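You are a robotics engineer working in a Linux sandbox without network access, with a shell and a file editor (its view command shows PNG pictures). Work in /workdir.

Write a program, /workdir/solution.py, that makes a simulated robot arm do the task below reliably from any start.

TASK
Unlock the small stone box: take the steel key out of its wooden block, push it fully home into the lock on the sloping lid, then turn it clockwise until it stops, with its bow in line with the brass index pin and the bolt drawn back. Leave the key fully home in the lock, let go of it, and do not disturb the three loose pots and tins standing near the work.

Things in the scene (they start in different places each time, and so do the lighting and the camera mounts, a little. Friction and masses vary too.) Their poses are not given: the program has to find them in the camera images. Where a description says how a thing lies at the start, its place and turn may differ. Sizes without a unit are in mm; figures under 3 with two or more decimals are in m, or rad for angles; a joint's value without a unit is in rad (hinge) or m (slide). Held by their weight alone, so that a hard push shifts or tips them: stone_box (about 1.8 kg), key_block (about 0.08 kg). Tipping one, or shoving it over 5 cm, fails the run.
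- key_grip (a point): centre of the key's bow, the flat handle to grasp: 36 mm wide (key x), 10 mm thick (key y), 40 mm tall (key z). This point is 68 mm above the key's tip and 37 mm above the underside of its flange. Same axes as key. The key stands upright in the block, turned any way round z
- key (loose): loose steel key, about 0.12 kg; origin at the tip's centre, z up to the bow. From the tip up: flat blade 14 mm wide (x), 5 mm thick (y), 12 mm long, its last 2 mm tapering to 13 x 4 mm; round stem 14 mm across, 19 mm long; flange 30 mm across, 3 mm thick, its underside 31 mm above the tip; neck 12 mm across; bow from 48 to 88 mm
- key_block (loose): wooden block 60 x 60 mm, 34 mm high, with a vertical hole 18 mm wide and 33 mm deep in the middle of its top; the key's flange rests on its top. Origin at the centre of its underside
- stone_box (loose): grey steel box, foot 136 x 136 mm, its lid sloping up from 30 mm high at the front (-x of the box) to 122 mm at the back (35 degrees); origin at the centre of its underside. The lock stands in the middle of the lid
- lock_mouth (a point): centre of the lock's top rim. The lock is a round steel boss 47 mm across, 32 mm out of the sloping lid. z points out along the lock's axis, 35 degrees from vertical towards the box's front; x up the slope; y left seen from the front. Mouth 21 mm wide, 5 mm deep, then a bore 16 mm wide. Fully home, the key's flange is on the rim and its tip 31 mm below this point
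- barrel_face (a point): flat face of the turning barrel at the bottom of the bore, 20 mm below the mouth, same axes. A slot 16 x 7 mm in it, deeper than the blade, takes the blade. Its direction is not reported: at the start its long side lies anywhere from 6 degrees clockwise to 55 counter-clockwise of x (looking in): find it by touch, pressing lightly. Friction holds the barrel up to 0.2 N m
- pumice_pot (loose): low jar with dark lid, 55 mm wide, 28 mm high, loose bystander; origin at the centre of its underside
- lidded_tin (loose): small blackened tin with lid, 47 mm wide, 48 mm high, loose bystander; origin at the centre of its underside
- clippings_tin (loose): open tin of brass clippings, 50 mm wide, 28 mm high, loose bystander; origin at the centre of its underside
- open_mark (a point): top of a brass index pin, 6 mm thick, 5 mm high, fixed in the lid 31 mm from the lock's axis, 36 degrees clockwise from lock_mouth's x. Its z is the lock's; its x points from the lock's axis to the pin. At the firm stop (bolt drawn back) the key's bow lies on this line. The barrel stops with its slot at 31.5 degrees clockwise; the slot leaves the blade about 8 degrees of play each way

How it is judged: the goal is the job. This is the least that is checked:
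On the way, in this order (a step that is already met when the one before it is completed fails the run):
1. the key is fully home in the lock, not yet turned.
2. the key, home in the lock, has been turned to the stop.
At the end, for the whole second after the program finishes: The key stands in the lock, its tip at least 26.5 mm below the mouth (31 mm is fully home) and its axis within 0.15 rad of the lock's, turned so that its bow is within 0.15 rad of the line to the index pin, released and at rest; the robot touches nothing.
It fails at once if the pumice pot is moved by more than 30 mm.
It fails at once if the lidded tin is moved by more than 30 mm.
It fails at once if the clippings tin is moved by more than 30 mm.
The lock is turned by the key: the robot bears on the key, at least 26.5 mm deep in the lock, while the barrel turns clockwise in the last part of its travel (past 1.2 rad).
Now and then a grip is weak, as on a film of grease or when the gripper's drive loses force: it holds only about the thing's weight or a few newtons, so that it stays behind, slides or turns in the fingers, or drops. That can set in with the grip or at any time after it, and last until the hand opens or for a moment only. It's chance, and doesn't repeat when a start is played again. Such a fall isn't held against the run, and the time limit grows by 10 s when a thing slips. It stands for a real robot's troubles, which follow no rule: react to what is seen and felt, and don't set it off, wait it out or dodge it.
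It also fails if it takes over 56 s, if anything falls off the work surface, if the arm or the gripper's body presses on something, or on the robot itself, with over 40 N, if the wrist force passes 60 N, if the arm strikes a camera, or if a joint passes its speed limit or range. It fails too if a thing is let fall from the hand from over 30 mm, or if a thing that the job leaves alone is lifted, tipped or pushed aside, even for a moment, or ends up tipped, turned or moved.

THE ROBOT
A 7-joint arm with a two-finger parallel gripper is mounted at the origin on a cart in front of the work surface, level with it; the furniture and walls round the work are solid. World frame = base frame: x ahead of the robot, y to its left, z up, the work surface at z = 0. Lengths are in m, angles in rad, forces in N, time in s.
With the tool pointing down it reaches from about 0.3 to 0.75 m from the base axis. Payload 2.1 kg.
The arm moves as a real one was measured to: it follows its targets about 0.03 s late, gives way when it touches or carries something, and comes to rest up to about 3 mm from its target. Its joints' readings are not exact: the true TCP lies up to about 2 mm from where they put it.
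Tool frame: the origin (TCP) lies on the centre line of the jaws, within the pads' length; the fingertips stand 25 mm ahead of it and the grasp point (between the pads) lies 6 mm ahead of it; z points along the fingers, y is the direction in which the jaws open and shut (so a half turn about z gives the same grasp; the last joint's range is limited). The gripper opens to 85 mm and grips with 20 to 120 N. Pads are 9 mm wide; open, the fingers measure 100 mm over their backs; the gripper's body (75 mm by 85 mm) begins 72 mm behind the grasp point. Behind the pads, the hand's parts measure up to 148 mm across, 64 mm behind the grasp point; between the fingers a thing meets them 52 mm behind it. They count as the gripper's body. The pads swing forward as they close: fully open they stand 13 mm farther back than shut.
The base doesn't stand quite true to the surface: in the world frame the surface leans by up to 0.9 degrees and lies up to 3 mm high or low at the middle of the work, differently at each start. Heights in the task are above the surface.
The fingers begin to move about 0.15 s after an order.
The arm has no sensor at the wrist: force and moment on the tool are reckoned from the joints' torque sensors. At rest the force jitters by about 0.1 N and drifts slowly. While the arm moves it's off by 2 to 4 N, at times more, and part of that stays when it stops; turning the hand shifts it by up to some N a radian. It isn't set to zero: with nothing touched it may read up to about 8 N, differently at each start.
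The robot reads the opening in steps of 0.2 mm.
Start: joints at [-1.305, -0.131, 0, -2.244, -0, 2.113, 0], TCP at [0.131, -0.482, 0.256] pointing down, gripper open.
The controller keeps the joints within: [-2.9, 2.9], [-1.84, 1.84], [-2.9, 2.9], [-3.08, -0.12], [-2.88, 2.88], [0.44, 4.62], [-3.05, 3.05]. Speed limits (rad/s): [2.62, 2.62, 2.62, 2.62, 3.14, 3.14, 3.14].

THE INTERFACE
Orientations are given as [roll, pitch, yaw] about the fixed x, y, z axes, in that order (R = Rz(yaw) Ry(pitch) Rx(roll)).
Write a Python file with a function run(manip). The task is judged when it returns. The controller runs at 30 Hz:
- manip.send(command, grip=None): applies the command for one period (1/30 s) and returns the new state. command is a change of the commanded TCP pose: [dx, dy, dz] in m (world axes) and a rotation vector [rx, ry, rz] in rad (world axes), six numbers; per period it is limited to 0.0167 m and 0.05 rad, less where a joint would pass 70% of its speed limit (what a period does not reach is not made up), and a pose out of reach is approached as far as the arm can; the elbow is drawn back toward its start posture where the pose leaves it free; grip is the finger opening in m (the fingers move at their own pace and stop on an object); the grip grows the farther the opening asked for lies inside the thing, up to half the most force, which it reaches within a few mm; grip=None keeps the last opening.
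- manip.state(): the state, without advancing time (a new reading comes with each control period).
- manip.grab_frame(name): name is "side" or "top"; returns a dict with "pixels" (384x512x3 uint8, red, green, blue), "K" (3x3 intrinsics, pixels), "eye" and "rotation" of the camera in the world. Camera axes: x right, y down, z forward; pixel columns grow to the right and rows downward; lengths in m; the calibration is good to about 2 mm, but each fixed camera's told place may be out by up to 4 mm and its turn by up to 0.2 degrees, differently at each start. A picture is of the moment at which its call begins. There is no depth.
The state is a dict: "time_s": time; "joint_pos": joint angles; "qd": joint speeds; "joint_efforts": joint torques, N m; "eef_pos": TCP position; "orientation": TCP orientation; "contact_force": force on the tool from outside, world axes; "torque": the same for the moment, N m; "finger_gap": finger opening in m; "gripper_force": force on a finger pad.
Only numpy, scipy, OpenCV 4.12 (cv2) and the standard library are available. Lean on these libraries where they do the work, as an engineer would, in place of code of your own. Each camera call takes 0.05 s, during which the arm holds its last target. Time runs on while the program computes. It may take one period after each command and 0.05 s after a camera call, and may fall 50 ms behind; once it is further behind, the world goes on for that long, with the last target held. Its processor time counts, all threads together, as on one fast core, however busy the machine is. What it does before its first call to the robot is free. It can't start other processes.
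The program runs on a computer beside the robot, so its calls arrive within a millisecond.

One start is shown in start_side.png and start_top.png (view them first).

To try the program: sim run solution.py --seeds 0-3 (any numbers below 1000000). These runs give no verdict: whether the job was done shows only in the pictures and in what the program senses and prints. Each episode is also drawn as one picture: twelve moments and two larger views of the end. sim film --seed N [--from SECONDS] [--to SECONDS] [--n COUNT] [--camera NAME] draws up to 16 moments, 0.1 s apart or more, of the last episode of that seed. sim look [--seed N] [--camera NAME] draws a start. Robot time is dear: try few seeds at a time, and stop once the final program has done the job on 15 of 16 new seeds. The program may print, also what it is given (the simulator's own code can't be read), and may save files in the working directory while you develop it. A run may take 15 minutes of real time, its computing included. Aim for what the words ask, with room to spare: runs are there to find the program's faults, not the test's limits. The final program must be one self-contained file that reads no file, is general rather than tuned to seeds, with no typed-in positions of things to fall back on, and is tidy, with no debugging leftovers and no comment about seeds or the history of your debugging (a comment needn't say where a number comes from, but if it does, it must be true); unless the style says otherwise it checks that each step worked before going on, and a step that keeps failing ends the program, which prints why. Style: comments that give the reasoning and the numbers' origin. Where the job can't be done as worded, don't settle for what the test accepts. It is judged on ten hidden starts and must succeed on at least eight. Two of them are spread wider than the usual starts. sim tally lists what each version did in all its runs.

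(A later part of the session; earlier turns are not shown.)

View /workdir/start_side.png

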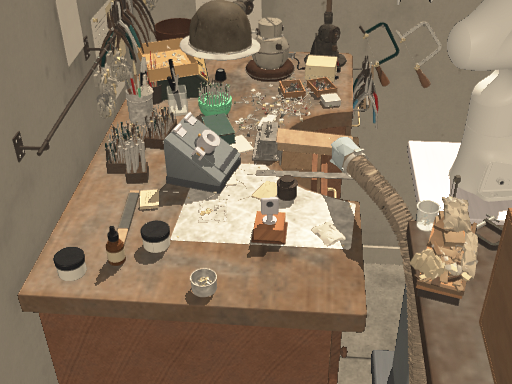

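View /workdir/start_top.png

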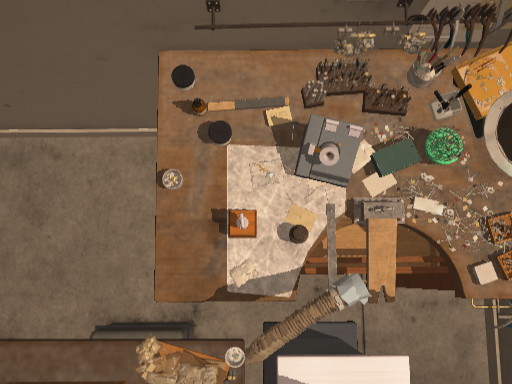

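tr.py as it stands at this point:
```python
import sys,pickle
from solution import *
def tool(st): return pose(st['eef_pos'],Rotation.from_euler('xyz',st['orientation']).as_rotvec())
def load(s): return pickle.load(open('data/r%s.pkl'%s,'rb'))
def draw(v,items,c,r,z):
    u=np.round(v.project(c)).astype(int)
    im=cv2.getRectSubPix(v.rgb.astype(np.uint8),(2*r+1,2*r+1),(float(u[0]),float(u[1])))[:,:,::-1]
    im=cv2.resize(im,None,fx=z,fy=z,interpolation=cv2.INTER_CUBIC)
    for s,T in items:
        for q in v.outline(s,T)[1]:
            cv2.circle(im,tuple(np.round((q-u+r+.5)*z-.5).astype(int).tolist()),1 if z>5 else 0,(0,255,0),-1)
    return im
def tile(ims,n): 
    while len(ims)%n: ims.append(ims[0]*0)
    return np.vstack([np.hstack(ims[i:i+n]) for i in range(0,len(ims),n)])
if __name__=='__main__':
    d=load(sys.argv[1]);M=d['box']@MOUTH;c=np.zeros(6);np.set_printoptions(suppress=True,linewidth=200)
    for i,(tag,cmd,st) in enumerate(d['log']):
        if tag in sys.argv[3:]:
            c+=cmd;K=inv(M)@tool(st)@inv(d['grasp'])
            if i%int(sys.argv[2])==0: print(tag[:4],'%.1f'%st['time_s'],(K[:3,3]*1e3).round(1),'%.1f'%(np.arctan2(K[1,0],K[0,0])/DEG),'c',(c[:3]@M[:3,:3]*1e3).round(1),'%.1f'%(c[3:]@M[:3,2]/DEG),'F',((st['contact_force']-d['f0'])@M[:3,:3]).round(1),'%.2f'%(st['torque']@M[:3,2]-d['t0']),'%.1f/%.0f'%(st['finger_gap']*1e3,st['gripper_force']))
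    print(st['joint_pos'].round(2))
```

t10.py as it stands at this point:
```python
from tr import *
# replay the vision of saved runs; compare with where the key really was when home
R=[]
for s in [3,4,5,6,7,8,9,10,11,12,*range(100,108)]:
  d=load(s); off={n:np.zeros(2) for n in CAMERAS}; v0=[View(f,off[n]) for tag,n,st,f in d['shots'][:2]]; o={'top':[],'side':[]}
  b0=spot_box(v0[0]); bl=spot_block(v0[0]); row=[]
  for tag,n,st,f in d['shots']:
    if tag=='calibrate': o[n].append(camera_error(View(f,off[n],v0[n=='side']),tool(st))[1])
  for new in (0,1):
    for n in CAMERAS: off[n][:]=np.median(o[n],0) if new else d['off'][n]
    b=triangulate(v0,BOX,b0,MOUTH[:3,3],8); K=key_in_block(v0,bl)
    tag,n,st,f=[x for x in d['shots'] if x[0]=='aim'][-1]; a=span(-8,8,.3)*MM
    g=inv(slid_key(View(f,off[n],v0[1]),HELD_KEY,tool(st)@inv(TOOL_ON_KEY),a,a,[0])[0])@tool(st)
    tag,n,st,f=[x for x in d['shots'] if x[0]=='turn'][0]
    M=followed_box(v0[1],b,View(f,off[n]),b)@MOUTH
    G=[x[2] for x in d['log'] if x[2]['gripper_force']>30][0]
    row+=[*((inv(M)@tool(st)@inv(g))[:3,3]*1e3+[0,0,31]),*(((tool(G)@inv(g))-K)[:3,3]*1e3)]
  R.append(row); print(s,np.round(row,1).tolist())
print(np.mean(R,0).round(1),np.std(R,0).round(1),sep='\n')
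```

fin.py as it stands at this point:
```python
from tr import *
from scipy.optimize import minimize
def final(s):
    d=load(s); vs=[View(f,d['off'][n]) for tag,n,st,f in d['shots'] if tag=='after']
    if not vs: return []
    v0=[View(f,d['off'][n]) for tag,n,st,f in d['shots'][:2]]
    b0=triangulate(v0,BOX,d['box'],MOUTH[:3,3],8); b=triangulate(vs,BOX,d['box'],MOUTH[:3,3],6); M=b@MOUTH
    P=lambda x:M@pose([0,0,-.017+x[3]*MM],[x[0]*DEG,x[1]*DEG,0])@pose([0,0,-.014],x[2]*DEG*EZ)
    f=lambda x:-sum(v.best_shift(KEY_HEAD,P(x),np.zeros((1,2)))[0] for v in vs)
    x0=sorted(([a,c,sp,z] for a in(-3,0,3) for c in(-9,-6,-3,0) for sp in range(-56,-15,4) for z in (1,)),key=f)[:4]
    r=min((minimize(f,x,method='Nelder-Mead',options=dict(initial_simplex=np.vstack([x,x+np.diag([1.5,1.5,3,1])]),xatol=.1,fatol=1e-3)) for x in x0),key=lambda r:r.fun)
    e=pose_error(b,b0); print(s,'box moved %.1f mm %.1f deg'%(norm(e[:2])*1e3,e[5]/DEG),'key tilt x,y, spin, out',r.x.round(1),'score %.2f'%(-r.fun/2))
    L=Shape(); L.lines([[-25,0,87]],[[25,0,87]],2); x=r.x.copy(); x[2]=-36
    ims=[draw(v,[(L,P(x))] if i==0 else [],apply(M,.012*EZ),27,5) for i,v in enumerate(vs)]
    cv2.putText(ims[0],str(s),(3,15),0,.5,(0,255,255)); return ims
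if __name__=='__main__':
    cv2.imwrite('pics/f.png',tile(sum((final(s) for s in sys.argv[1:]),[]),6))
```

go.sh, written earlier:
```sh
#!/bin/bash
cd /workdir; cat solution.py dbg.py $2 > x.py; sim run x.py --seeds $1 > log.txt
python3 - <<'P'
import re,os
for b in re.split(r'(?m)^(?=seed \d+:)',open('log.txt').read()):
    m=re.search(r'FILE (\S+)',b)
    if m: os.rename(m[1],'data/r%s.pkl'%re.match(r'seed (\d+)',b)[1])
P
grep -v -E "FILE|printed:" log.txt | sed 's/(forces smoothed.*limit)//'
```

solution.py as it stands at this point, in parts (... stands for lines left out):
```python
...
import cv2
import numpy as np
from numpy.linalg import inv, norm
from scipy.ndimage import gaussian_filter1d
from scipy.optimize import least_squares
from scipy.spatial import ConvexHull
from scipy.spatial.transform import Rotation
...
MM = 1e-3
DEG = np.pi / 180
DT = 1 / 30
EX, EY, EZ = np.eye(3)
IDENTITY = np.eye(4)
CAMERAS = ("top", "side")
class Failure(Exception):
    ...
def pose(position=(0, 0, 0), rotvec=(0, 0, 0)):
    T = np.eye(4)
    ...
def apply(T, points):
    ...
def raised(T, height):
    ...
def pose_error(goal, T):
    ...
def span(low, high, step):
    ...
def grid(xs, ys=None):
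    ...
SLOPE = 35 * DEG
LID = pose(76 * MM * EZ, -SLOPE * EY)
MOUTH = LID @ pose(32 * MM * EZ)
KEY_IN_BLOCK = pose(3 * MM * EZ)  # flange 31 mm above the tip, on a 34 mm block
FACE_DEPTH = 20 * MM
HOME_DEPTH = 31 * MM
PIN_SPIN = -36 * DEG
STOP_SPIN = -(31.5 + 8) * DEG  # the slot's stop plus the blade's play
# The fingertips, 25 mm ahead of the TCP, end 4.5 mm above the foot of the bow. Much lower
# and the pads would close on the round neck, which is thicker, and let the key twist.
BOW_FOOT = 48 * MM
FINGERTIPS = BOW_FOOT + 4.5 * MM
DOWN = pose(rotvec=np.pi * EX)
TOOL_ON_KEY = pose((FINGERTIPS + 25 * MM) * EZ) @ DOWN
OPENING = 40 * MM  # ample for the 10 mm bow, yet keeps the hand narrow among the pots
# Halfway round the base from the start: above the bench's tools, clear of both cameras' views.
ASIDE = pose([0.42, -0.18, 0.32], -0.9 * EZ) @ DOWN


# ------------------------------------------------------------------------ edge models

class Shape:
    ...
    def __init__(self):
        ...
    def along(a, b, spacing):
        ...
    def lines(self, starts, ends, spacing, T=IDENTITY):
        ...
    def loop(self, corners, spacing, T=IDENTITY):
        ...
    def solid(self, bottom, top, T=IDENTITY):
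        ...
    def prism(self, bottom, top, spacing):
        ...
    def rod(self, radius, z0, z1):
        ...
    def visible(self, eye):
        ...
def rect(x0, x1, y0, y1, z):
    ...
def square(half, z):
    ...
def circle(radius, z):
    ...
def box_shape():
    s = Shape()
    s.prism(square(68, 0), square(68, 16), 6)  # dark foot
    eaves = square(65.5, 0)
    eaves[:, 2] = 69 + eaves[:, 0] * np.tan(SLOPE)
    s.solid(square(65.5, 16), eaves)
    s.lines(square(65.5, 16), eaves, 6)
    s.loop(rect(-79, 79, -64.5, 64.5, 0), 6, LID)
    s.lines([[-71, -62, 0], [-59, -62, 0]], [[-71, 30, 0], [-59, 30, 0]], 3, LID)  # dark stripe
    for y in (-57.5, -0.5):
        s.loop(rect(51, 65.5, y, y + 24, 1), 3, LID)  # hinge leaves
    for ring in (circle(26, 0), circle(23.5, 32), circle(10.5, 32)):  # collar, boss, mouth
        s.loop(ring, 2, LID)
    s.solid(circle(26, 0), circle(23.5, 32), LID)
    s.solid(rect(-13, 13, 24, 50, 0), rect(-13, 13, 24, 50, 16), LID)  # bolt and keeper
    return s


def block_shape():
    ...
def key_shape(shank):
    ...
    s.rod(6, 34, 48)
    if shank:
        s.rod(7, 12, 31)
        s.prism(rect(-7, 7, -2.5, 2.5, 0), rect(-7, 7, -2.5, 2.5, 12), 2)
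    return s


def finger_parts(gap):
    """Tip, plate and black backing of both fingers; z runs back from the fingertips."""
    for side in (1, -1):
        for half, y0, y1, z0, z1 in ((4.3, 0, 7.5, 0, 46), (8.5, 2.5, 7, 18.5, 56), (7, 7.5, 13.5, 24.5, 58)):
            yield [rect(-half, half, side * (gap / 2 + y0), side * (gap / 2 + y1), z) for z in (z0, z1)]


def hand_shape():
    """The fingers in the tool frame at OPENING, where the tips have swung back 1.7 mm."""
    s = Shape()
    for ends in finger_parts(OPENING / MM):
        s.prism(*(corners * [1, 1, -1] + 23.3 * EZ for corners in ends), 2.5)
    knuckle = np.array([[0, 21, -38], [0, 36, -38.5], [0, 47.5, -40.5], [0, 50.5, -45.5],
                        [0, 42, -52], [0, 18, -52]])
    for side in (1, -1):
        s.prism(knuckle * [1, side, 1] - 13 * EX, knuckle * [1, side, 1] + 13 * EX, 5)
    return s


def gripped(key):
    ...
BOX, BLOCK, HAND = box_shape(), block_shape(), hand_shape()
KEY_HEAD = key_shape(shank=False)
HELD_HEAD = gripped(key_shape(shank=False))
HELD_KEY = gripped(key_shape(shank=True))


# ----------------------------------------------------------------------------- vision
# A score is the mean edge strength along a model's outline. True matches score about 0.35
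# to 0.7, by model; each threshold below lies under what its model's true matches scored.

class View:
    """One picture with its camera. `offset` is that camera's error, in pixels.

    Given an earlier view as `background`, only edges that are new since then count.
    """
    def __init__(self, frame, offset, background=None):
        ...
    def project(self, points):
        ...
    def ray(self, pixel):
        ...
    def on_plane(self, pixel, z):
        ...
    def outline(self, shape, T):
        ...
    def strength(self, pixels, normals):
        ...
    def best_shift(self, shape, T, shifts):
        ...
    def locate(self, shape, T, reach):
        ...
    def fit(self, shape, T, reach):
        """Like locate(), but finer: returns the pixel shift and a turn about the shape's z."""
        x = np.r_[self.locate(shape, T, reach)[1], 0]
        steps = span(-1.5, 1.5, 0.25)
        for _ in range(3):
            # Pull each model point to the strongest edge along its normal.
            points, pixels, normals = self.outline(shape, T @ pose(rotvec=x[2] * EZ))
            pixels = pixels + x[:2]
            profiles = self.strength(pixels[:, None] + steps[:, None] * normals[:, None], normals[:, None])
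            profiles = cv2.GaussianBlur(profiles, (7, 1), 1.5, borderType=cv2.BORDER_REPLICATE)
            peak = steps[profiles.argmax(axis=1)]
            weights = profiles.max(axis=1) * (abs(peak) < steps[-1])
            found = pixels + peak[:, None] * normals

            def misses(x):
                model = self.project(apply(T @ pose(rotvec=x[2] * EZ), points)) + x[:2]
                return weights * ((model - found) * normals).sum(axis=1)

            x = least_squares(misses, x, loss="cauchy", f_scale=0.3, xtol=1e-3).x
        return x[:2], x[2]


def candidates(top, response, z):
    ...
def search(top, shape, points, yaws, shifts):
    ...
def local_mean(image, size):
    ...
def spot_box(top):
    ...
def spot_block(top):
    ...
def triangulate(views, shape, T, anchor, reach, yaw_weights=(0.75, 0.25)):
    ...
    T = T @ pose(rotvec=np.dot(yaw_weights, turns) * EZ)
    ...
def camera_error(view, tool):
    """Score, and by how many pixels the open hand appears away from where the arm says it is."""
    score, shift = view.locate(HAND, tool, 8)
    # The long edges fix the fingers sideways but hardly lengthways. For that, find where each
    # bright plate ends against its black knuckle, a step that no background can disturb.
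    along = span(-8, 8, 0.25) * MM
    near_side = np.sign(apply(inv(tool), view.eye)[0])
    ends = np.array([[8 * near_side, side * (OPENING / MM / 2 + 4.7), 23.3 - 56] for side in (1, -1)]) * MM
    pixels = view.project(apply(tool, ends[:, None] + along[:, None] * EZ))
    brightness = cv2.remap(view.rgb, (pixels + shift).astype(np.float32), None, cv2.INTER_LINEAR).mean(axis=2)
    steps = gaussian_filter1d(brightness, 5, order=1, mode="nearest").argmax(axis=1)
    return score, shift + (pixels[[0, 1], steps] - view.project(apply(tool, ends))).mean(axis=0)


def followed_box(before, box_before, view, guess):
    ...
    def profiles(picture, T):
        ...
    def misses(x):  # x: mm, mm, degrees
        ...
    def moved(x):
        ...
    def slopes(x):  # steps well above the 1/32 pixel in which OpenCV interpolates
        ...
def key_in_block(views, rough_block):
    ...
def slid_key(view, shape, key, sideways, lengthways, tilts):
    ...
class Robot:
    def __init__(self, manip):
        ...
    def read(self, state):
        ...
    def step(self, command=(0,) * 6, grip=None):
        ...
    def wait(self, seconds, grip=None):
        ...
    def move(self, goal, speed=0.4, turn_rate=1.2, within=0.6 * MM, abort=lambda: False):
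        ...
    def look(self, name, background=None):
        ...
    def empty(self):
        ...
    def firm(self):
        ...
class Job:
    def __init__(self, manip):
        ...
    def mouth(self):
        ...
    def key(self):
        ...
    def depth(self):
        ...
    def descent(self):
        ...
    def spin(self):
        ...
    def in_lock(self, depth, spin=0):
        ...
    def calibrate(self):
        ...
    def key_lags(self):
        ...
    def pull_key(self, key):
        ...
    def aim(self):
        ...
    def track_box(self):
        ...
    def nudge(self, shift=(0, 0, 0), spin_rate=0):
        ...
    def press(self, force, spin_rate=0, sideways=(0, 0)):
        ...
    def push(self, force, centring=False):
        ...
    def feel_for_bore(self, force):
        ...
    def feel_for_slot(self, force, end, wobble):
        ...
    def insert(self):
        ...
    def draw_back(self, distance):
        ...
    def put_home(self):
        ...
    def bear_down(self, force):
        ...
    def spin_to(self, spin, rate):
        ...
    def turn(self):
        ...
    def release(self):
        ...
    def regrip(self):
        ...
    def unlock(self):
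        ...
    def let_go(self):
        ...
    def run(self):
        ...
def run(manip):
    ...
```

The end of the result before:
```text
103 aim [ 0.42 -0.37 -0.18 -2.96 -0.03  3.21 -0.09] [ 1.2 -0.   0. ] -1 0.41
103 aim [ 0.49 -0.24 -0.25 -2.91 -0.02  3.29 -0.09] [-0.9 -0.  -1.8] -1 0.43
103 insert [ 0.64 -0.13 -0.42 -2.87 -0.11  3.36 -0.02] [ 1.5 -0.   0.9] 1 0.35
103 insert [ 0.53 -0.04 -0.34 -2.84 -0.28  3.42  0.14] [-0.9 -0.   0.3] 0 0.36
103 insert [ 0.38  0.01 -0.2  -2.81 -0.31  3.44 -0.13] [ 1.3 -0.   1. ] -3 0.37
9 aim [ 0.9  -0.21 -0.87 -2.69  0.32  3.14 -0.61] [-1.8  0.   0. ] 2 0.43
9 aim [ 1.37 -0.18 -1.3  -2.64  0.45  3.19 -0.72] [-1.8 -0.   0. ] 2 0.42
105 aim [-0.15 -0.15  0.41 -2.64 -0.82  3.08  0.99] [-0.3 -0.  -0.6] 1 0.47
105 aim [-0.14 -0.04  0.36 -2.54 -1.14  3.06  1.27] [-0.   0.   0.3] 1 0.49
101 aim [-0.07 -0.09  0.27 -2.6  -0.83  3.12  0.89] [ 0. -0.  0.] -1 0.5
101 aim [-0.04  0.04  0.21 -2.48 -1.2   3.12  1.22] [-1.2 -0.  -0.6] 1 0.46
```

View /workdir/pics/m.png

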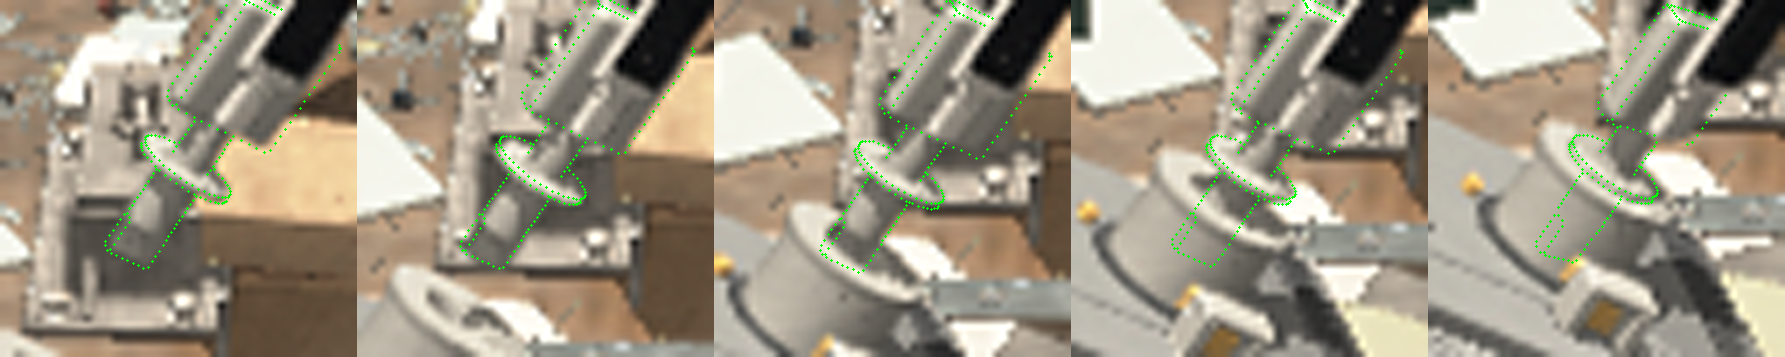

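```bash
cd /workdir; cat > t11.py <<'E'
from tr import *
np.set_printoptions(suppress=True)
ims=[]
for s in (103,9,101):
  d=load(s); off={n:np.zeros(2) for n in CAMERAS}; v0=[View(f,off[n]) for tag,n,st,f in d['shots'][:2]]
  b0=spot_box(v0[0])
  for n in CAMERAS: off[n][:]=d['off'][n]
  b=triangulate(v0,BOX,b0,MOUTH[:3,3],8)
  print(b0[:3,3],b[:3,3],[(v.locate(BOX,b0,8),v.fit(BOX,b0,8),v.locate(BOX,b,8)) for v in v0])
  for v in v0: ims.append(draw(v,[(BOX,b)],apply(b,.07*EZ),42,7))
cv2.imwrite('pics/m.png',tile(ims[::2]+ims[1::2],3))
E
python3 t11.py
```

View /workdir/pics/m.png

```text
[0.52919093 0.1622778  0.        ] [ 0.53007263  0.15428557 -0.00335714] [((np.float32(0.62720037), array([ 3.25, -0.25])), (array([ 3.21503768, -0.21081555]), np.float64(-0.020387599663584246)), (np.float32(0.62227905), array([0., 0.]))), ((np.float32(0.570963), array([ 0.25, -0.25])), (array([ 0.10782327, -0.59266125]), np.float64(-0.034390673054768964)), (np.float32(0.5854871), array([0.  , 0.25])))]
[0.63200003 0.04197095 0.        ] [0.62601831 0.0408733  0.00031471] [((np.float32(0.61280924), array([0.5 , 2.25])), (array([0.5329537 , 2.37138591]), np.float64(0.0018394148510186752)), (np.float32(0.6127944), array([0., 0.]))), ((np.float32(0.57030964), array([ 2.75, -0.25])), (array([ 2.8442523 , -0.11170677]), np.float64(0.00406172209791962)), (np.float32(0.5668991), array([0., 0.])))]
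[0.61831786 0.18309753 0.        ] [ 0.61738014  0.18013504 -0.00330116] [((np.float32(0.6494747), array([1.25, 0.5 ])), (array([1.19766898, 0.57494668]), np.float64(0.009989088262616906)), (np.float32(0.6596009), array([ 0.  , -0.25]))), ((np.float32(0.5770579), array([0.75, 0.5 ])), (array([0.91014102, 0.61365355]), np.float64(-0.01902081878001328)), (np.float32(0.57710993), array([0., 0.])))]
```

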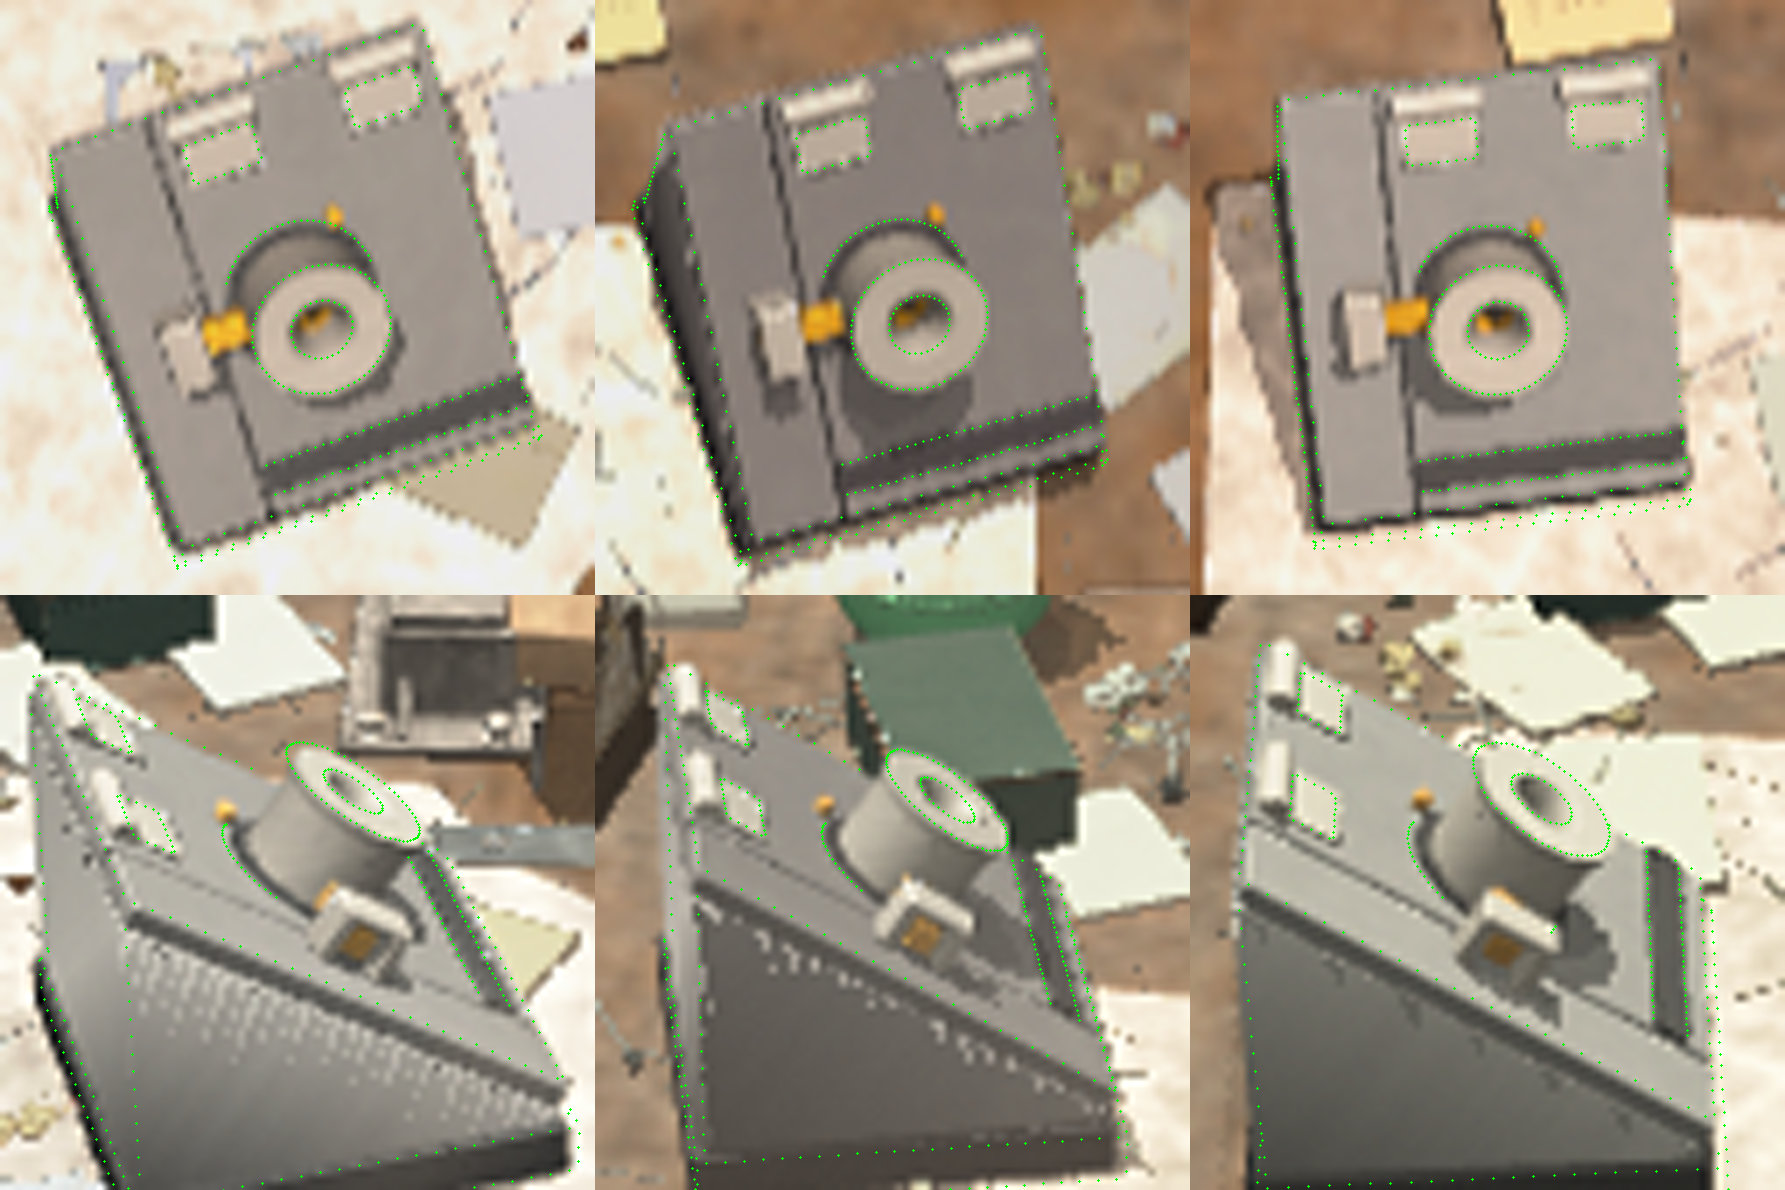

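```bash
cd /workdir; python3 - <<'E'
from tr import *
d=load(103); off={n:np.zeros(2) for n in CAMERAS}; v0=[View(f,off[n]) for tag,n,st,f in d['shots'][:2]]
b0=spot_box(v0[0])
for n in CAMERAS: off[n][:]=d['off'][n]
b=b1=triangulate(v0,BOX,b0,MOUTH[:3,3],8); ims=[]
for tag,n,st,f in d['shots']:
    if tag=='insert':
        v=View(f,off[n]); b=followed_box(v0[1],b1,v,b); ims.append(draw(v,[(BOX,b),(HELD_HEAD,tool(st)@inv(d['grasp']))],apply(b1@MOUTH,.0*EZ),33,9))
cv2.imwrite('pics/m.png',tile(ims,3))
E
```

View /workdir/pics/m.png

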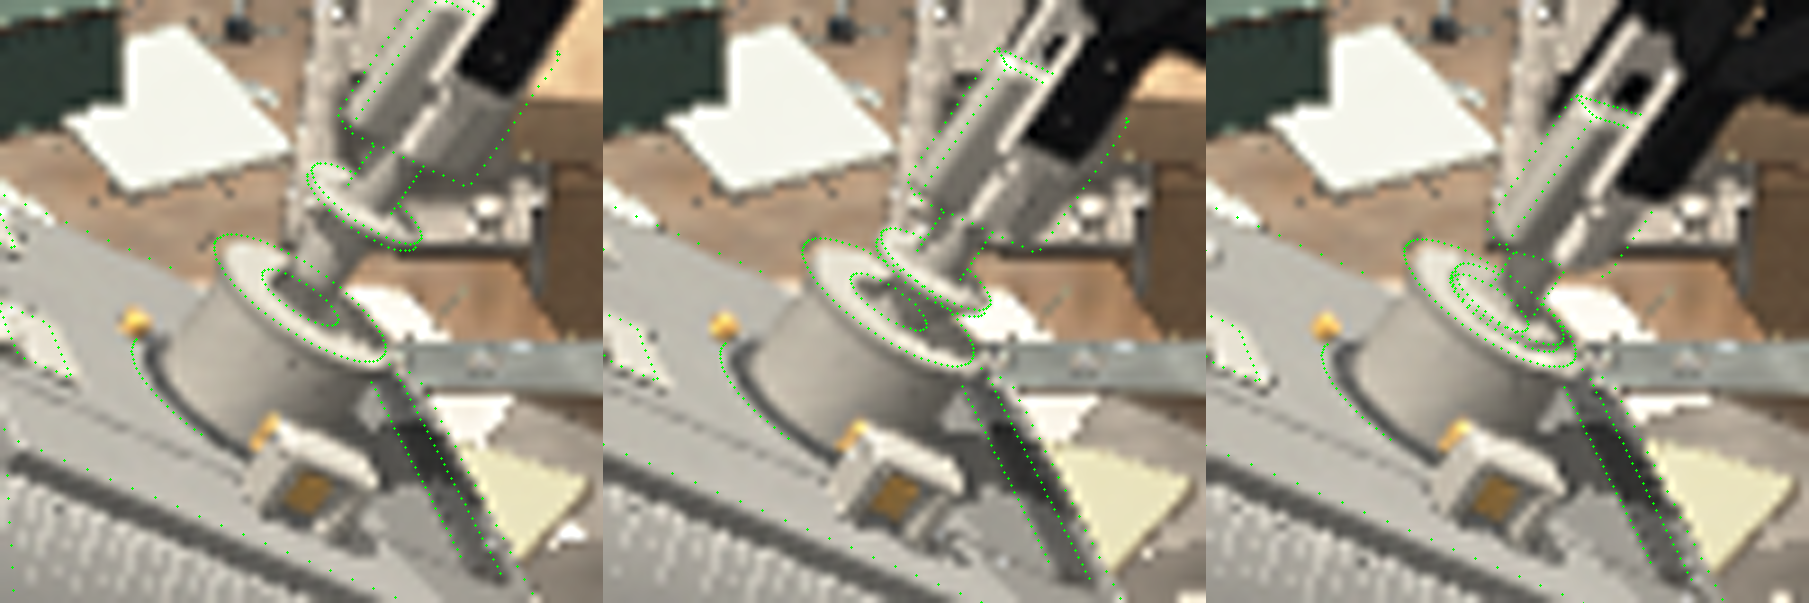

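```bash
cd /workdir; python3 - <<'E'
t=open('solution.py').read()
def rep(a,b):
    global t
    assert a in t,a; t=t.replace(a,b)
rep("s.prism(square(68, 0), square(68, 16), 6)  # dark foot","s.prism(rect(-65, 69, -68, 68, 0), rect(-65, 69, -68, 68, 16), 6)  # dark foot, as it shows")
rep('''    """The fingers in the tool frame at OPENING, where the tips have swung back 1.7 mm."""''','''    """The fingers in the tool frame, opened to OPENING."""''')
rep("23.3 * EZ","OPEN_TIPS * EZ");rep("23.3 - 56] for side in (1, -1)]) * MM","OPEN_TIPS - PLATE_END]\n                     for side in (1, -1)]) * MM")
rep("def finger_parts","OPEN_TIPS = 23.3  # mm ahead of the TCP: at OPENING the fingertips have swung back a little\nPLATE_END = 56  # mm from a fingertip back to the end of its bright plate\n\n\ndef finger_parts")
rep("""    for side in (1, -1):
        for half, y0, y1, z0, z1 in ((4.3, 0, 7.5, 0, 46), (8.5, 2.5, 7, 18.5, 56), (7, 7.5, 13.5, 24.5, 58)):""","""    parts = (4.3, 0, 7.5, 0, 46), (8.5, 2.5, 7, 18.5, PLATE_END), (7, 7.5, 13.5, 24.5, 58)
    for side in (1, -1):
        for half, y0, y1, z0, z1 in parts:""")
rep("above the bench's tools, clear of both cameras' views.","above the bench's tools, hiding none of the work.")
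rep("about 0.35\n# to 0.7","about 0.3\n# to 0.7")
rep("Like locate(), but finer:","Refine locate():")
open('solution.py','w').write(t)
E
python3 t10.py | tail -2; md5sum solution.py; ./go.sh 200-215 > full.txt; grep -v -E "drawn|fit 0|off \{|calibrate|pull_key|insert ->|aim ->|slid|let_go|^        \(|END" full.txt|cut -c1-130; python3 fin.py $(seq 200 215)
```

View /workdir/pics/f.png

```text
[-0.6  0.  -0.3 -1.   0.4  0.8 -0.8  0.7 -0.6 -0.3  0.6 -0. ]
[1.6 1.2 1.3 1.2 1.2 1.8 1.6 0.8 1.1 1.  1.2 1.3]
44cf984b926572ba7be1884ad296d63d  solution.py
seed 200: ran (29.07 s, 1.37 s of it while the program computed)
  peaks : {'wrist_N': 10.85, 'joint_speed': 0.78}
      inhand [-0.6 -0.  -0. ][ 0.  0. -0.]
    16.4 push -> None | key [ -0.3   0.7 -19.5][0.1 0.  0. ] F [ 0.2 -0.2  3.4] gap 8.2/59
    18.4 feel_for_slot -> True | key [ -0.8   0.5 -23.2][ 0.2  0.  40.9] F [-1.3 -0.2  0.6] gap 8.2/59
    19.2 push -> None | key [ -0.6   0.9 -30.8][ 0.2 -0.  41.2] F [-1.4 -1.7  4.4] gap 8.2/59
    23.3 turn -> True | key [ -0.8   1.1 -30.8][  1.    0.4 -52.3] F [ 1.3 -0.1  7.1] gap 8.2/62
    unlocked
seed 201: ran (32.25 s, 1.5 s of it while the program computed)
  peaks : {'wrist_N': 9.17, 'joint_speed': 0.77}
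      inhand [-1.   0.   1.3][0. 0. 0.]
    16.3 push -> None | key [ 0.1 -0.1 -6.1][-0.3  0.  -0. ] F [-0.8  1.7  3.7] gap 8.2/60
    18.2 feel_for_bore -> True | key [-0.8 -3.  -8. ][-0.2  0.1 -0.1] F [-1.8  1.4  1.5] gap 8.2/60
    19.9 push -> None | key [ -0.8  -2.2 -20.8][-0.1  0.2 -0. ] F [-2.7  1.5  4.2] gap 8.2/60
    21.9 feel_for_slot -> True | key [ -0.3  -2.  -24.8][ 0.   0.  39.7] F [-0.8  0.3  0.8] gap 8.2/60
    22.7 push -> None | key [ -0.1  -1.8 -32.2][ 0.1 -0.1 40. ] F [-1.9 -0.1  5. ] gap 8.2/60
    26.7 turn -> True | key [ -0.8  -0.1 -32.1][  0.8   0.7 -52.1] F [1.4 2.3 6.3] gap 8.2/62
    unlocked
seed 202: ran (27.71 s, 1.31 s of it while the program computed)
  peaks : {'wrist_N': 10.9, 'joint_speed': 0.73}
      inhand [-1.9  0.  -2.7][-0.  0. -0.]
    16.9 push -> None | key [ -0.4   0.7 -21. ][-0.   0.  -0.1] F [-0.3  3.3  3.7] gap 7.9/66
    17.7 feel_for_slot -> True | key [ -0.6   0.6 -24.6][-0.   0.1 15.8] F [-0.6  0.9 -1.8] gap 7.9/65
    18.5 push -> None | key [ -0.1   0.6 -32. ][-0.1 -0.  15.9] F [-1.5  1.8  4.1] gap 7.9/66
    22.3 turn -> True | key [ -1.8   3.5 -31.6][  1.4   0.9 -54.8] F [3.1 5.1 3.9] gap 7.9/68
    unlocked
seed 203: ran (28.32 s, 1.4 s of it while the program computed)
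  peaks : {'wrist_N': 10.96, 'joint_speed': 0.77}
      inhand [-3.7  0.  -3. ][0. 0. 0.]
    14.9 push -> None | key [ 0.4  0.  -6. ][ 0.  -0.1 -0. ] F [-2.9 -1.5  3.3] gap 7.9/66
    17.4 feel_for_bore -> True | key [-1.6  3.5 -7.3][ 0.1 -0.2  0.1] F [-1.   0.4  0.3] gap 7.9/66
    19.4 push -> None | key [ -2.4   0.  -33. ][-0.  -0.2  0. ] F [-2.4 -1.6  3.8] gap 7.9/66
    22.6 turn -> True | key [ -2.9   1.9 -32.1][  1.3   0.5 -54.1] F [0.5 0.5 6. ] gap 7.9/68
    stopped: the released key is not seen at home in the lock (match 0.36)
seed 204: ran (28.55 s, 1.42 s of it while the program computed)
  peaks : {'wrist_N': 10.07, 'joint_speed': 0.78}
      inhand [-1.4  0.   0.7][0. 0. 0.]
    15.9 push -> None | key [  0.3   0.7 -18.4][-0.  -0.1 -0. ] F [-0.8  0.3  3.4] gap 8.2/60
    17.6 feel_for_slot -> True | key [  1.    0.7 -22.5][-0.  -0.1 34.8] F [ 0.3  0.3 -0. ] gap 8.2/59
    18.4 push -> None | key [  0.7   0.2 -30.1][ 0.1 -0.1 35.1] F [-1.4 -1.9  4.4] gap 8.2/60
    22.7 turn -> True | key [ -0.2   2.1 -29.6][  1.2   0.5 -56. ] F [3.  0.3 6.8] gap 8.2/64
    stopped: the released key is not seen at home in the lock (match 0.32)
seed 205: stopped at 0.10 s: the program stopped with an error, or used up its computing time (0.1 s)
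  peaks : {'wrist_N': 0.06, 'joint_speed': 0.0}
    Traceback (most recent call last):
      File "/workdir/x.py", line 886, in run
        _run(_M(m)); _after()
                     ~~~~~~^^
      File "/workdir/x.py", line 892, in _after
    AttributeError: 'NoneType' object has no attribute 'robot'
    stopped: the box is not to be seen (best match 0.21)
seed 206: ran (27.24 s, 1.31 s of it while the program computed)
  peaks : {'wrist_N': 9.24, 'joint_speed': 0.77}
      inhand [-3.3 -0.   0.3][-0.  0. -0.]
    18.4 push -> None | key [ -0.7   0.2 -31.5][ 0.1  0.  -0. ] F [-1.2 -0.8  4.7] gap 8.2/61
    21.6 turn -> True | key [ -0.5   1.5 -31.6][  0.8   0.4 -54.3] F [3.  1.  5.8] gap 8.2/63
    unlocked
seed 207: stopped at 0.10 s: the program stopped with an error, or used up its computing time (0.1 s)
  peaks : {'wrist_N': 0.04, 'joint_speed': 0.0}
    Traceback (most recent call last):
      File "/workdir/x.py", line 886, in run
        _run(_M(m)); _after()
                     ~~~~~~^^
      File "/workdir/x.py", line 892, in _after
    AttributeError: 'NoneType' object has no attribute 'robot'
    stopped: the box is not to be seen (best match 0.18)
seed 208: ran (31.4 s, 1.35 s of it while the program computed)
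  peaks : {'wrist_N': 9.68, 'joint_speed': 0.71}
      inhand [-0.   0.   0.4][-0.  0. -0.]
    18.3 push -> None | key [ -0.1   0.2 -20.1][0.1 0.  0. ] F [-0.6 -1.2  3.5] gap 8.2/60
    20.7 feel_for_slot -> True | key [ -0.1  -0.1 -24. ][ 0.2 -0.1 49. ] F [-0.9  1.9  0.5] gap 8.2/60
    21.5 push -> None | key [  0.3  -0.2 -31.5][ 0.  -0.1 49.1] F [-0.5  1.4  4.2] gap 8.2/61
    25.9 turn -> True | key [ -1.5   2.1 -31.2][  1.3   0.8 -53.1] F [ 0.5 -1.   5.1] gap 8.2/62
    unlocked
seed 209: ran (31.38 s, 1.22 s of it while the program computed)
  peaks : {'wrist_N': 9.21, 'joint_speed': 0.78}
      inhand [-0.7 -0.   0.2][-0.  0. -0.]
    18.1 push -> None | key [  0.2   0.5 -19.4][ 0.1 -0.   0. ] F [-0.9 -0.6  4. ] gap 8.2/60
    20.1 feel_for_slot -> True | key [  0.1  -0.1 -22.9][ 0.1 -0.1 40.9] F [ 1.7 -1.5  1. ] gap 8.2/60
    21.5 push -> None | key [  0.4   0.3 -30.7][ 0.2 -0.1 41.2] F [ 1.1 -2.1  4.3] gap 8.2/60
    25.5 turn -> True | key [  0.6   1.1 -30.6][  0.8   0.4 -52.2] F [4.2 0.5 7.3] gap 8.2/60
    unlocked
seed 210: ran (28.19 s, 1.43 s of it while the program computed)
  peaks : {'wrist_N': 10.89, 'joint_speed': 0.78}
      inhand [-1.5 -0.  -0. ][0. 0. 0.]
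    19.4 push -> None | key [  1.   -0.  -29.2][ 0.1 -0.3 -0. ] F [-0.   0.9  3.3] gap 8.2/60
    22.6 turn -> True | key [  2.1   1.6 -29.3][  0.5  -0.3 -54.5] F [4.1 1.7 9.2] gap 8.2/64
    unlocked
seed 211: ran (28.4 s, 1.35 s of it while the program computed)
  peaks : {'wrist_N': 9.74, 'joint_speed': 0.77}
      inhand [-2.7  0.   1.4][-0.  0.  0.]
    17.1 push -> None | key [  0.1   0.  -20.3][-0.1  0.  -0. ] F [ 0.3 -0.3  3.4] gap 8.2/60
    18.0 feel_for_slot -> True | key [  0.1  -0.2 -23.9][-0.1 -0.  15.2] F [-0.5  0.5  1.8] gap 8.2/60
    18.9 push -> None | key [  0.2  -0.1 -31.2][-0.1 -0.  15.5] F [-0.4 -0.4  4.3] gap 8.2/60
    22.9 turn -> True | key [  0.3   0.  -31.1][  0.9   0.7 -57.6] F [ 4.2 -0.1  5.5] gap 8.2/65
    unlocked
seed 212: ran (27.63 s, 1.23 s of it while the program computed)
  peaks : {'wrist_N': 11.5, 'joint_speed': 0.72}
      inhand [-2.4 -0.  -0.3][ 0.  0. -0.]
    17.6 push -> None | key [  0.4  -0.7 -23.5][-0.1 -0.1  0.1] F [0.5 2.1 4.2] gap 8.2/60
    18.2 feel_for_slot -> True | key [  0.2  -0.8 -27.3][ 0.  -0.1  9.8] F [ 0.9  0.2 -0.1] gap 8.2/60
    18.7 push -> None | key [  0.5  -1.  -30.4][-0.1 -0.2  9.9] F [-0.1  2.6  7.8] gap 8.2/61
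    22.0 turn -> True | key [  0.6   0.6 -30.2][  0.5   0.1 -52.3] F [4.1 0.9 2.6] gap 8.2/61
    unlocked
seed 213: ran (28.85 s, 1.27 s of it while the program computed)
  peaks : {'wrist_N': 8.0, 'joint_speed': 0.78}
      inhand [-1.  -0.   1.6][0. 0. 0.]
    16.9 push -> None | key [  0.2   0.3 -18.9][ 0.  -0.1  0. ] F [ 0.9 -3.6  4.1] gap 8.2/60
    18.4 feel_for_slot -> True | key [  0.5   1.  -22.8][ 0.1 -0.1 30.3] F [ 1.8 -3.4  1.8] gap 8.2/60
    19.5 push -> None | key [  0.8   0.9 -30.1][ 0.1  0.  30.5] F [ 1.3 -3.2  4.2] gap 8.2/60
    23.1 turn -> True | key [  0.3   1.  -30.1][  0.9   0.6 -49.9] F [-0.2  1.9  4.6] gap 8.2/60
    unlocked
seed 214: ran (29.17 s, 1.49 s of it while the program computed)
  peaks : {'wrist_N': 9.78, 'joint_speed': 0.61}
      inhand [-4.  -0.   1.3][-0.  0.  0.]
    16.1 push -> None | key [ 0.6 -0.  -5.9][ 0.  -0.1 -0.1] F [-1.8 -0.2  5.2] gap 8.2/64
    17.9 feel_for_bore -> True | key [-1.8 -2.8 -7.1][ 0.   0.  -0.1] F [-1.7 -0.5  0.8] gap 8.2/64
    19.1 push -> None | key [ -1.   -2.6 -19. ][ 0.1 -0.  -0. ] F [-2.7  0.7  3.8] gap 8.2/64
    19.5 feel_for_slot -> True | key [ -1.7  -1.6 -22.2][0.2 0.1 6.2] F [-0.5  1.6  0.1] gap 8.2/64
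    20.4 push -> None | key [ -0.3  -2.1 -32.9][ 0.1 -0.2  6.4] F [-0.5  2.3  4.2] gap 8.2/65
    23.6 turn -> True | key [ -3.    2.4 -32. ][  1.4   0.3 -51.7] F [0.  5.3 3.5] gap 8.2/66
    unlocked
seed 215: ran (27.52 s, 1.29 s of it while the program computed)
  peaks : {'wrist_N': 10.71, 'joint_speed': 0.64}
      inhand [-2.6 -0.   1.3][-0.  0. -0.]
    15.7 push -> None | key [  0.6  -0.1 -20.6][ 0.  -0.1 -0.1] F [-1.7 -0.7  4.4] gap 8.2/60
    17.2 feel_for_slot -> True | key [  0.2  -0.4 -24.1][ 0.1 -0.  28.7] F [ 0.  -1.7  0.7] gap 8.2/59
    18.3 push -> None | key [  0.2  -0.5 -31.8][ 0.  -0.1 28.9] F [-1.3 -2.2  4.9] gap 8.2/60
    22.1 turn -> True | key [ -0.    1.1 -31.7][  1.   -0.1 -52.2] F [4.3 2.5 5.2] gap 8.2/60
    unlocked
16 run
200 box moved 2.7 mm -1.6 deg key tilt x,y, spin, out [ -0.9  -8.3 -33.1  -0.8] score 0.45
201 box moved 2.7 mm -1.8 deg key tilt x,y, spin, out [ -1.6  -7.  -40.9  -0.5] score 0.43
202 box moved 6.3 mm -3.3 deg key tilt x,y, spin, out [ -1.6  -5.  -40.4  -0.2] score 0.41
203 box moved 3.9 mm -2.0 deg key tilt x,y, spin, out [ -1.8  -6.5 -36.   -2.8] score 0.45
204 box moved 3.9 mm -2.4 deg key tilt x,y, spin, out [ -1.2  -6.6 -32.9  -2.9] score 0.50
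206 box moved 1.5 mm -1.6 deg key tilt x,y, spin, out [ -1.6  -9.  -33.7  -1.2] score 0.34
208 box moved 4.4 mm -3.2 deg key tilt x,y, spin, out [ -2.   -5.3 -40.6  -0.3] score 0.42
209 box moved 1.5 mm -1.6 deg key tilt x,y, spin, out [ -2.   -6.8 -30.5  -0.7] score 0.36
210 box moved 1.9 mm -0.9 deg key tilt x,y, spin, out [ -0.3  -6.6 -29.7  -4.8] score 0.45
211 box moved 2.6 mm -3.3 deg key tilt x,y, spin, out [ -0.4  -8.2 -35.6   0.2] score 0.37
212 box moved 4.0 mm -1.8 deg key tilt x,y, spin, out [ -1.4  -6.9 -31.7  -0.7] score 0.43
213 box moved 2.0 mm -1.7 deg key tilt x,y, spin, out [ -1.8  -7.7 -30.3  -0.2] score 0.38
214 box moved 9.7 mm -2.5 deg key tilt x,y, spin, out [ -0.3  -6.8 -31.4   0.6] score 0.44
215 box moved 3.7 mm -2.0 deg key tilt x,y, spin, out [ -2.   -4.1 -31.3   3.2] score 0.39
```

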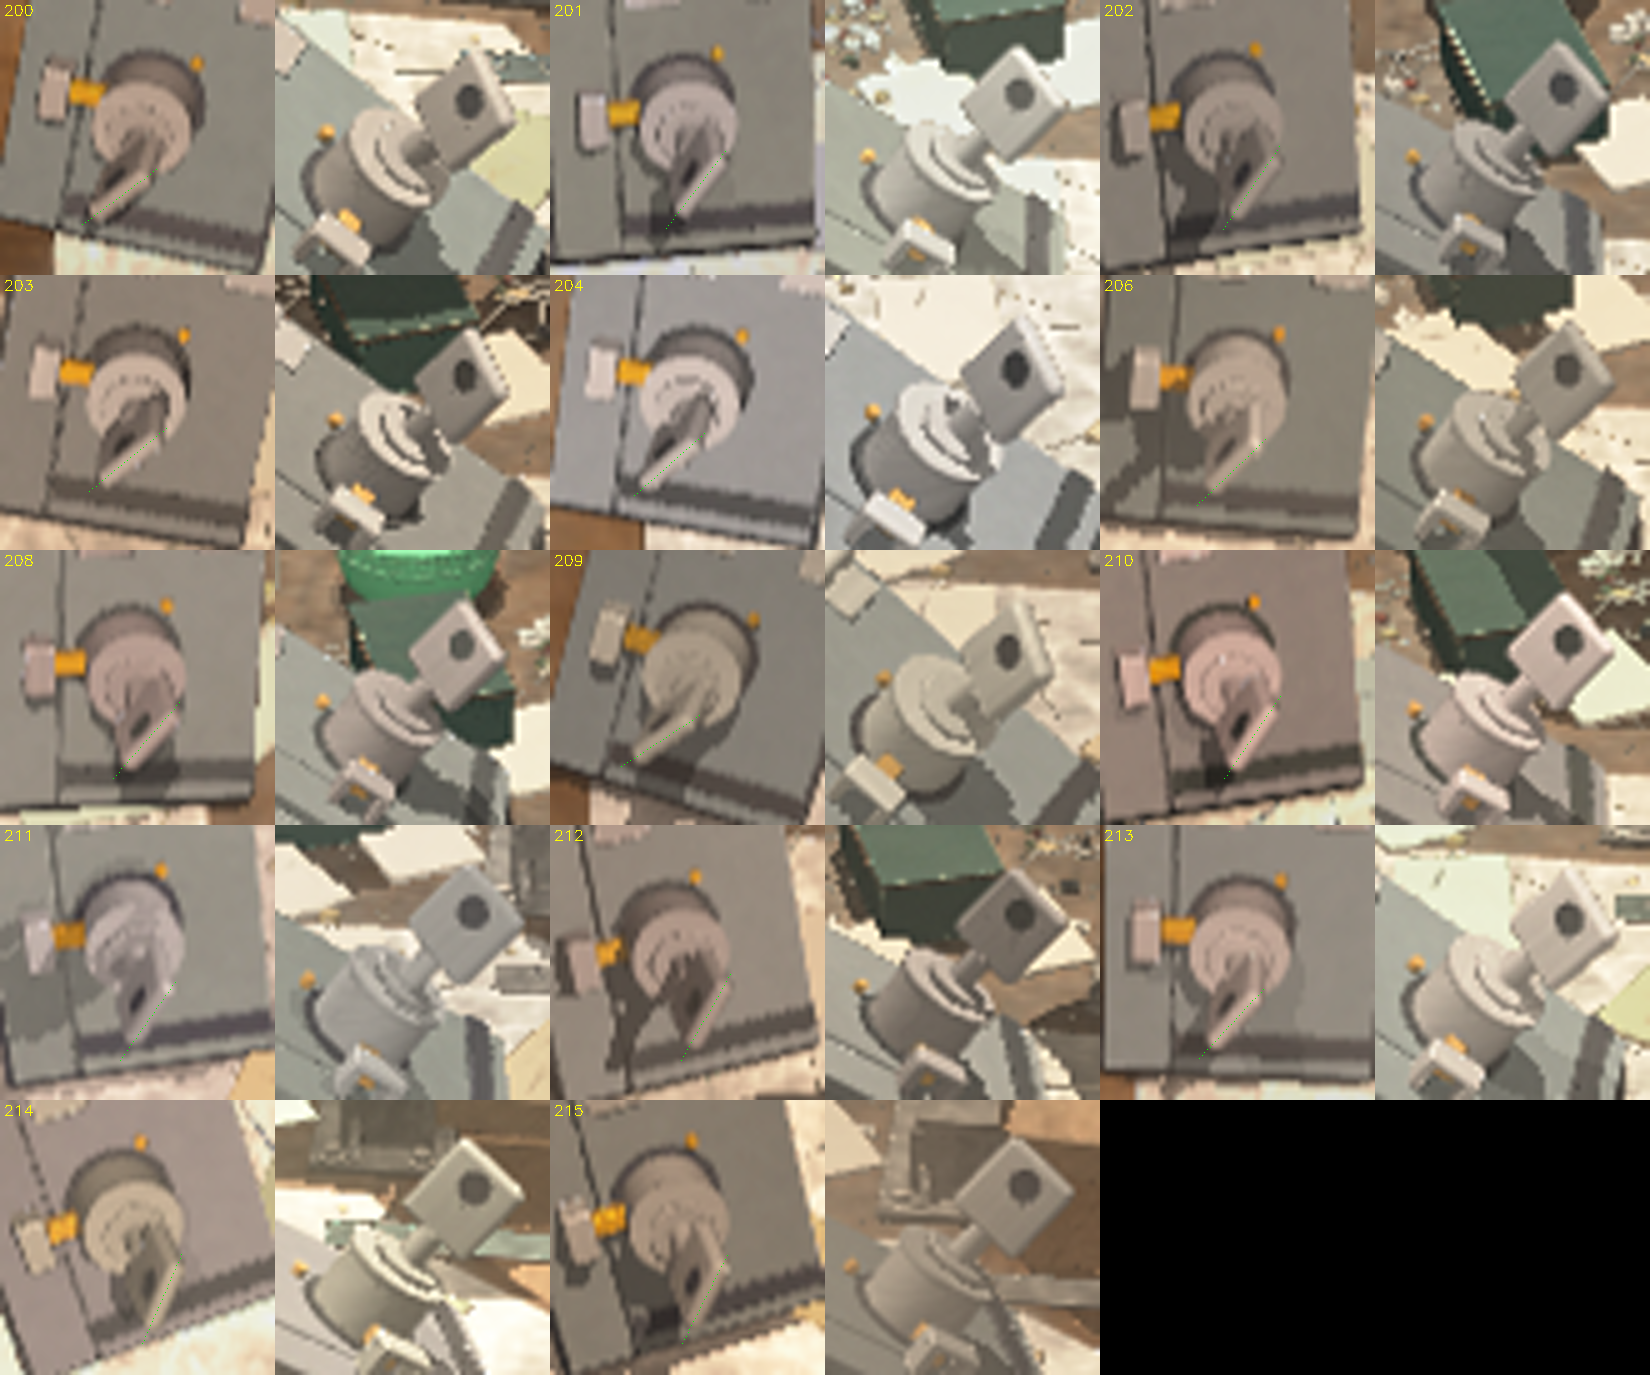

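```bash
cd /workdir; grep -A1 -E "let_go" full.txt | grep -o "slid.*" | tr '\n' ' '; python3 - <<'E'
from tr import *
ims=[]
for s in (205,207):
    d=load(s); top=View(d['shots'][0][3],np.zeros(2))
    _, S, V = cv2.split(cv2.cvtColor(top.rgb / 255, cv2.COLOR_RGB2HSV)); grey = (S < 0.33) & (V > 0.25) & (V < 0.8)
    r=local_mean(grey, 51) - 0.8 * local_mean(grey, 81); print(candidates(top,r,.076))
    ims+=[top.rgb[...,::-1].astype(np.uint8),cv2.cvtColor(grey.astype(np.uint8)*255,8)]
for s in (203,204):
    d=load(s); f=[x for x in d['shots'] if x[0]=='let_go'][-1][3]
    L=d['box']@MOUTH@pose(-.017*EZ)@pose(rotvec=-6 * DEG * EY) @ pose(-14 * MM * EZ, PIN_SPIN * EZ)
    ims.append(draw(View(f,d['off']['side']),[(KEY_HEAD,L)],apply(L,.05*EZ),32,8)[64:448,:512])
cv2.imwrite('pics/m.png',tile(ims,2))
E
```

View /workdir/pics/m.png

```bash
cd /workdir; mkdir -p looks; for s in $(seq 1000 1099); do p=$(sim look --seed $s --camera top | grep -o '/workdir.*png'); mv $p looks/$s.png; done; ls looks | wc -l; python3 -c "import cv2;print(cv2.imread('looks/1000.png').shape)"
```

```text
slid 0.45(-3.0 1.0 -0) slid 0.45(-3.0 1.0 -0) slid 0.46(-1.0 3.0 -0) slid 0.40(-3.0 -1.0 -0) slid 0.45(1.0 2.0 -0) slid 0.38(-0.0 -2.0 -0) slid 0.49(-2.0 3.0 -0) slid 0.37(-2.0 2.0 0) slid 0.50(-2.0 -1.0 -0) slid 0.41(-3.0 -3.0 -0) slid 0.47(-2.0 3.0 -0) slid 0.41(0.0 2.0 -0) [array([0.2830793 , 0.00453115, 0.076     ]), array([0.28513846, 0.50369181, 0.076     ]), array([0.22299849, 0.27733747, 0.076     ])]
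[array([0.22189689, 0.28079536, 0.076     ]), array([ 0.22841763, -0.26964359,  0.076     ]), array([0.59500139, 0.50633475, 0.076     ])]
```

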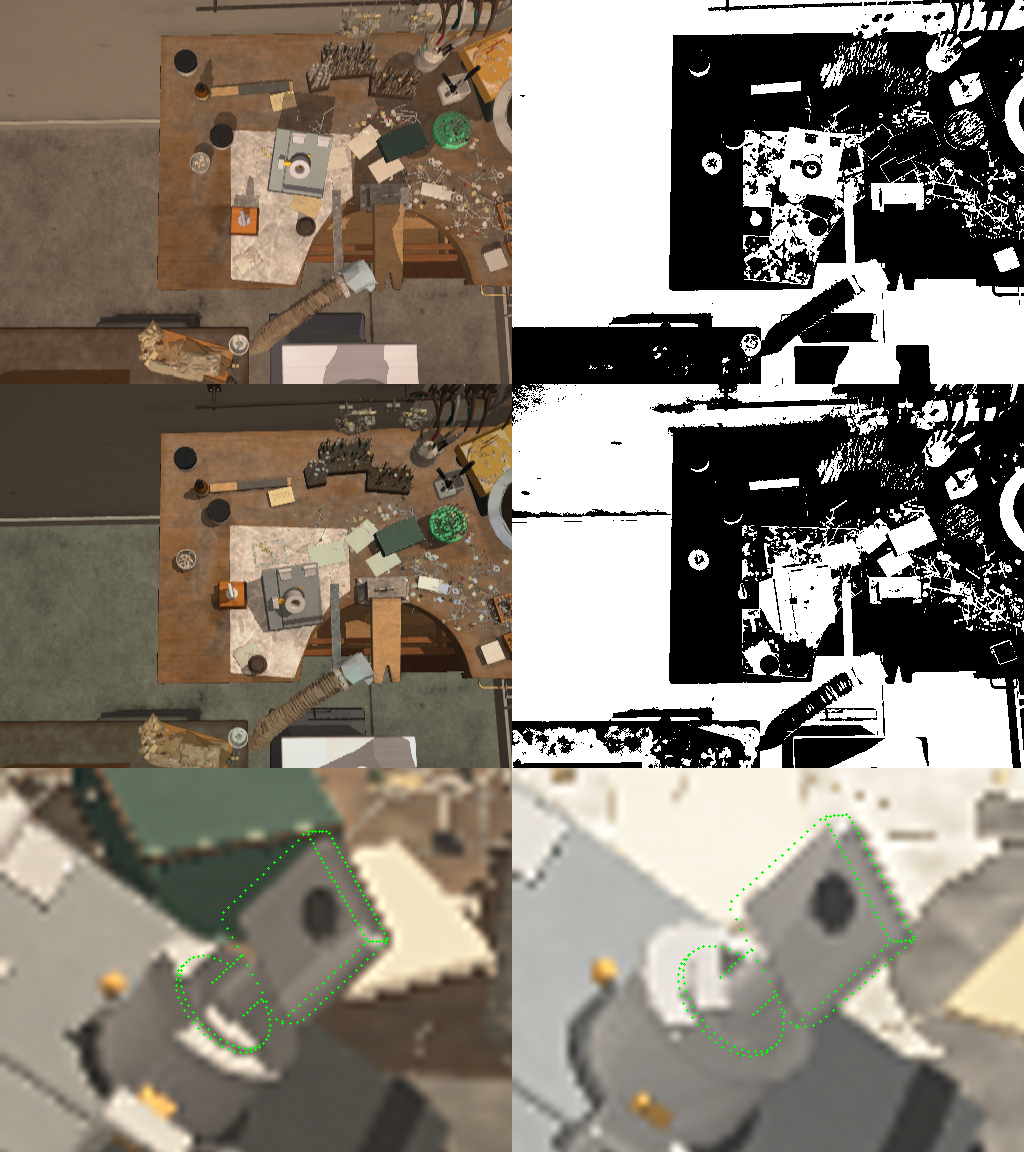

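```text
100
(384, 512, 3)
```

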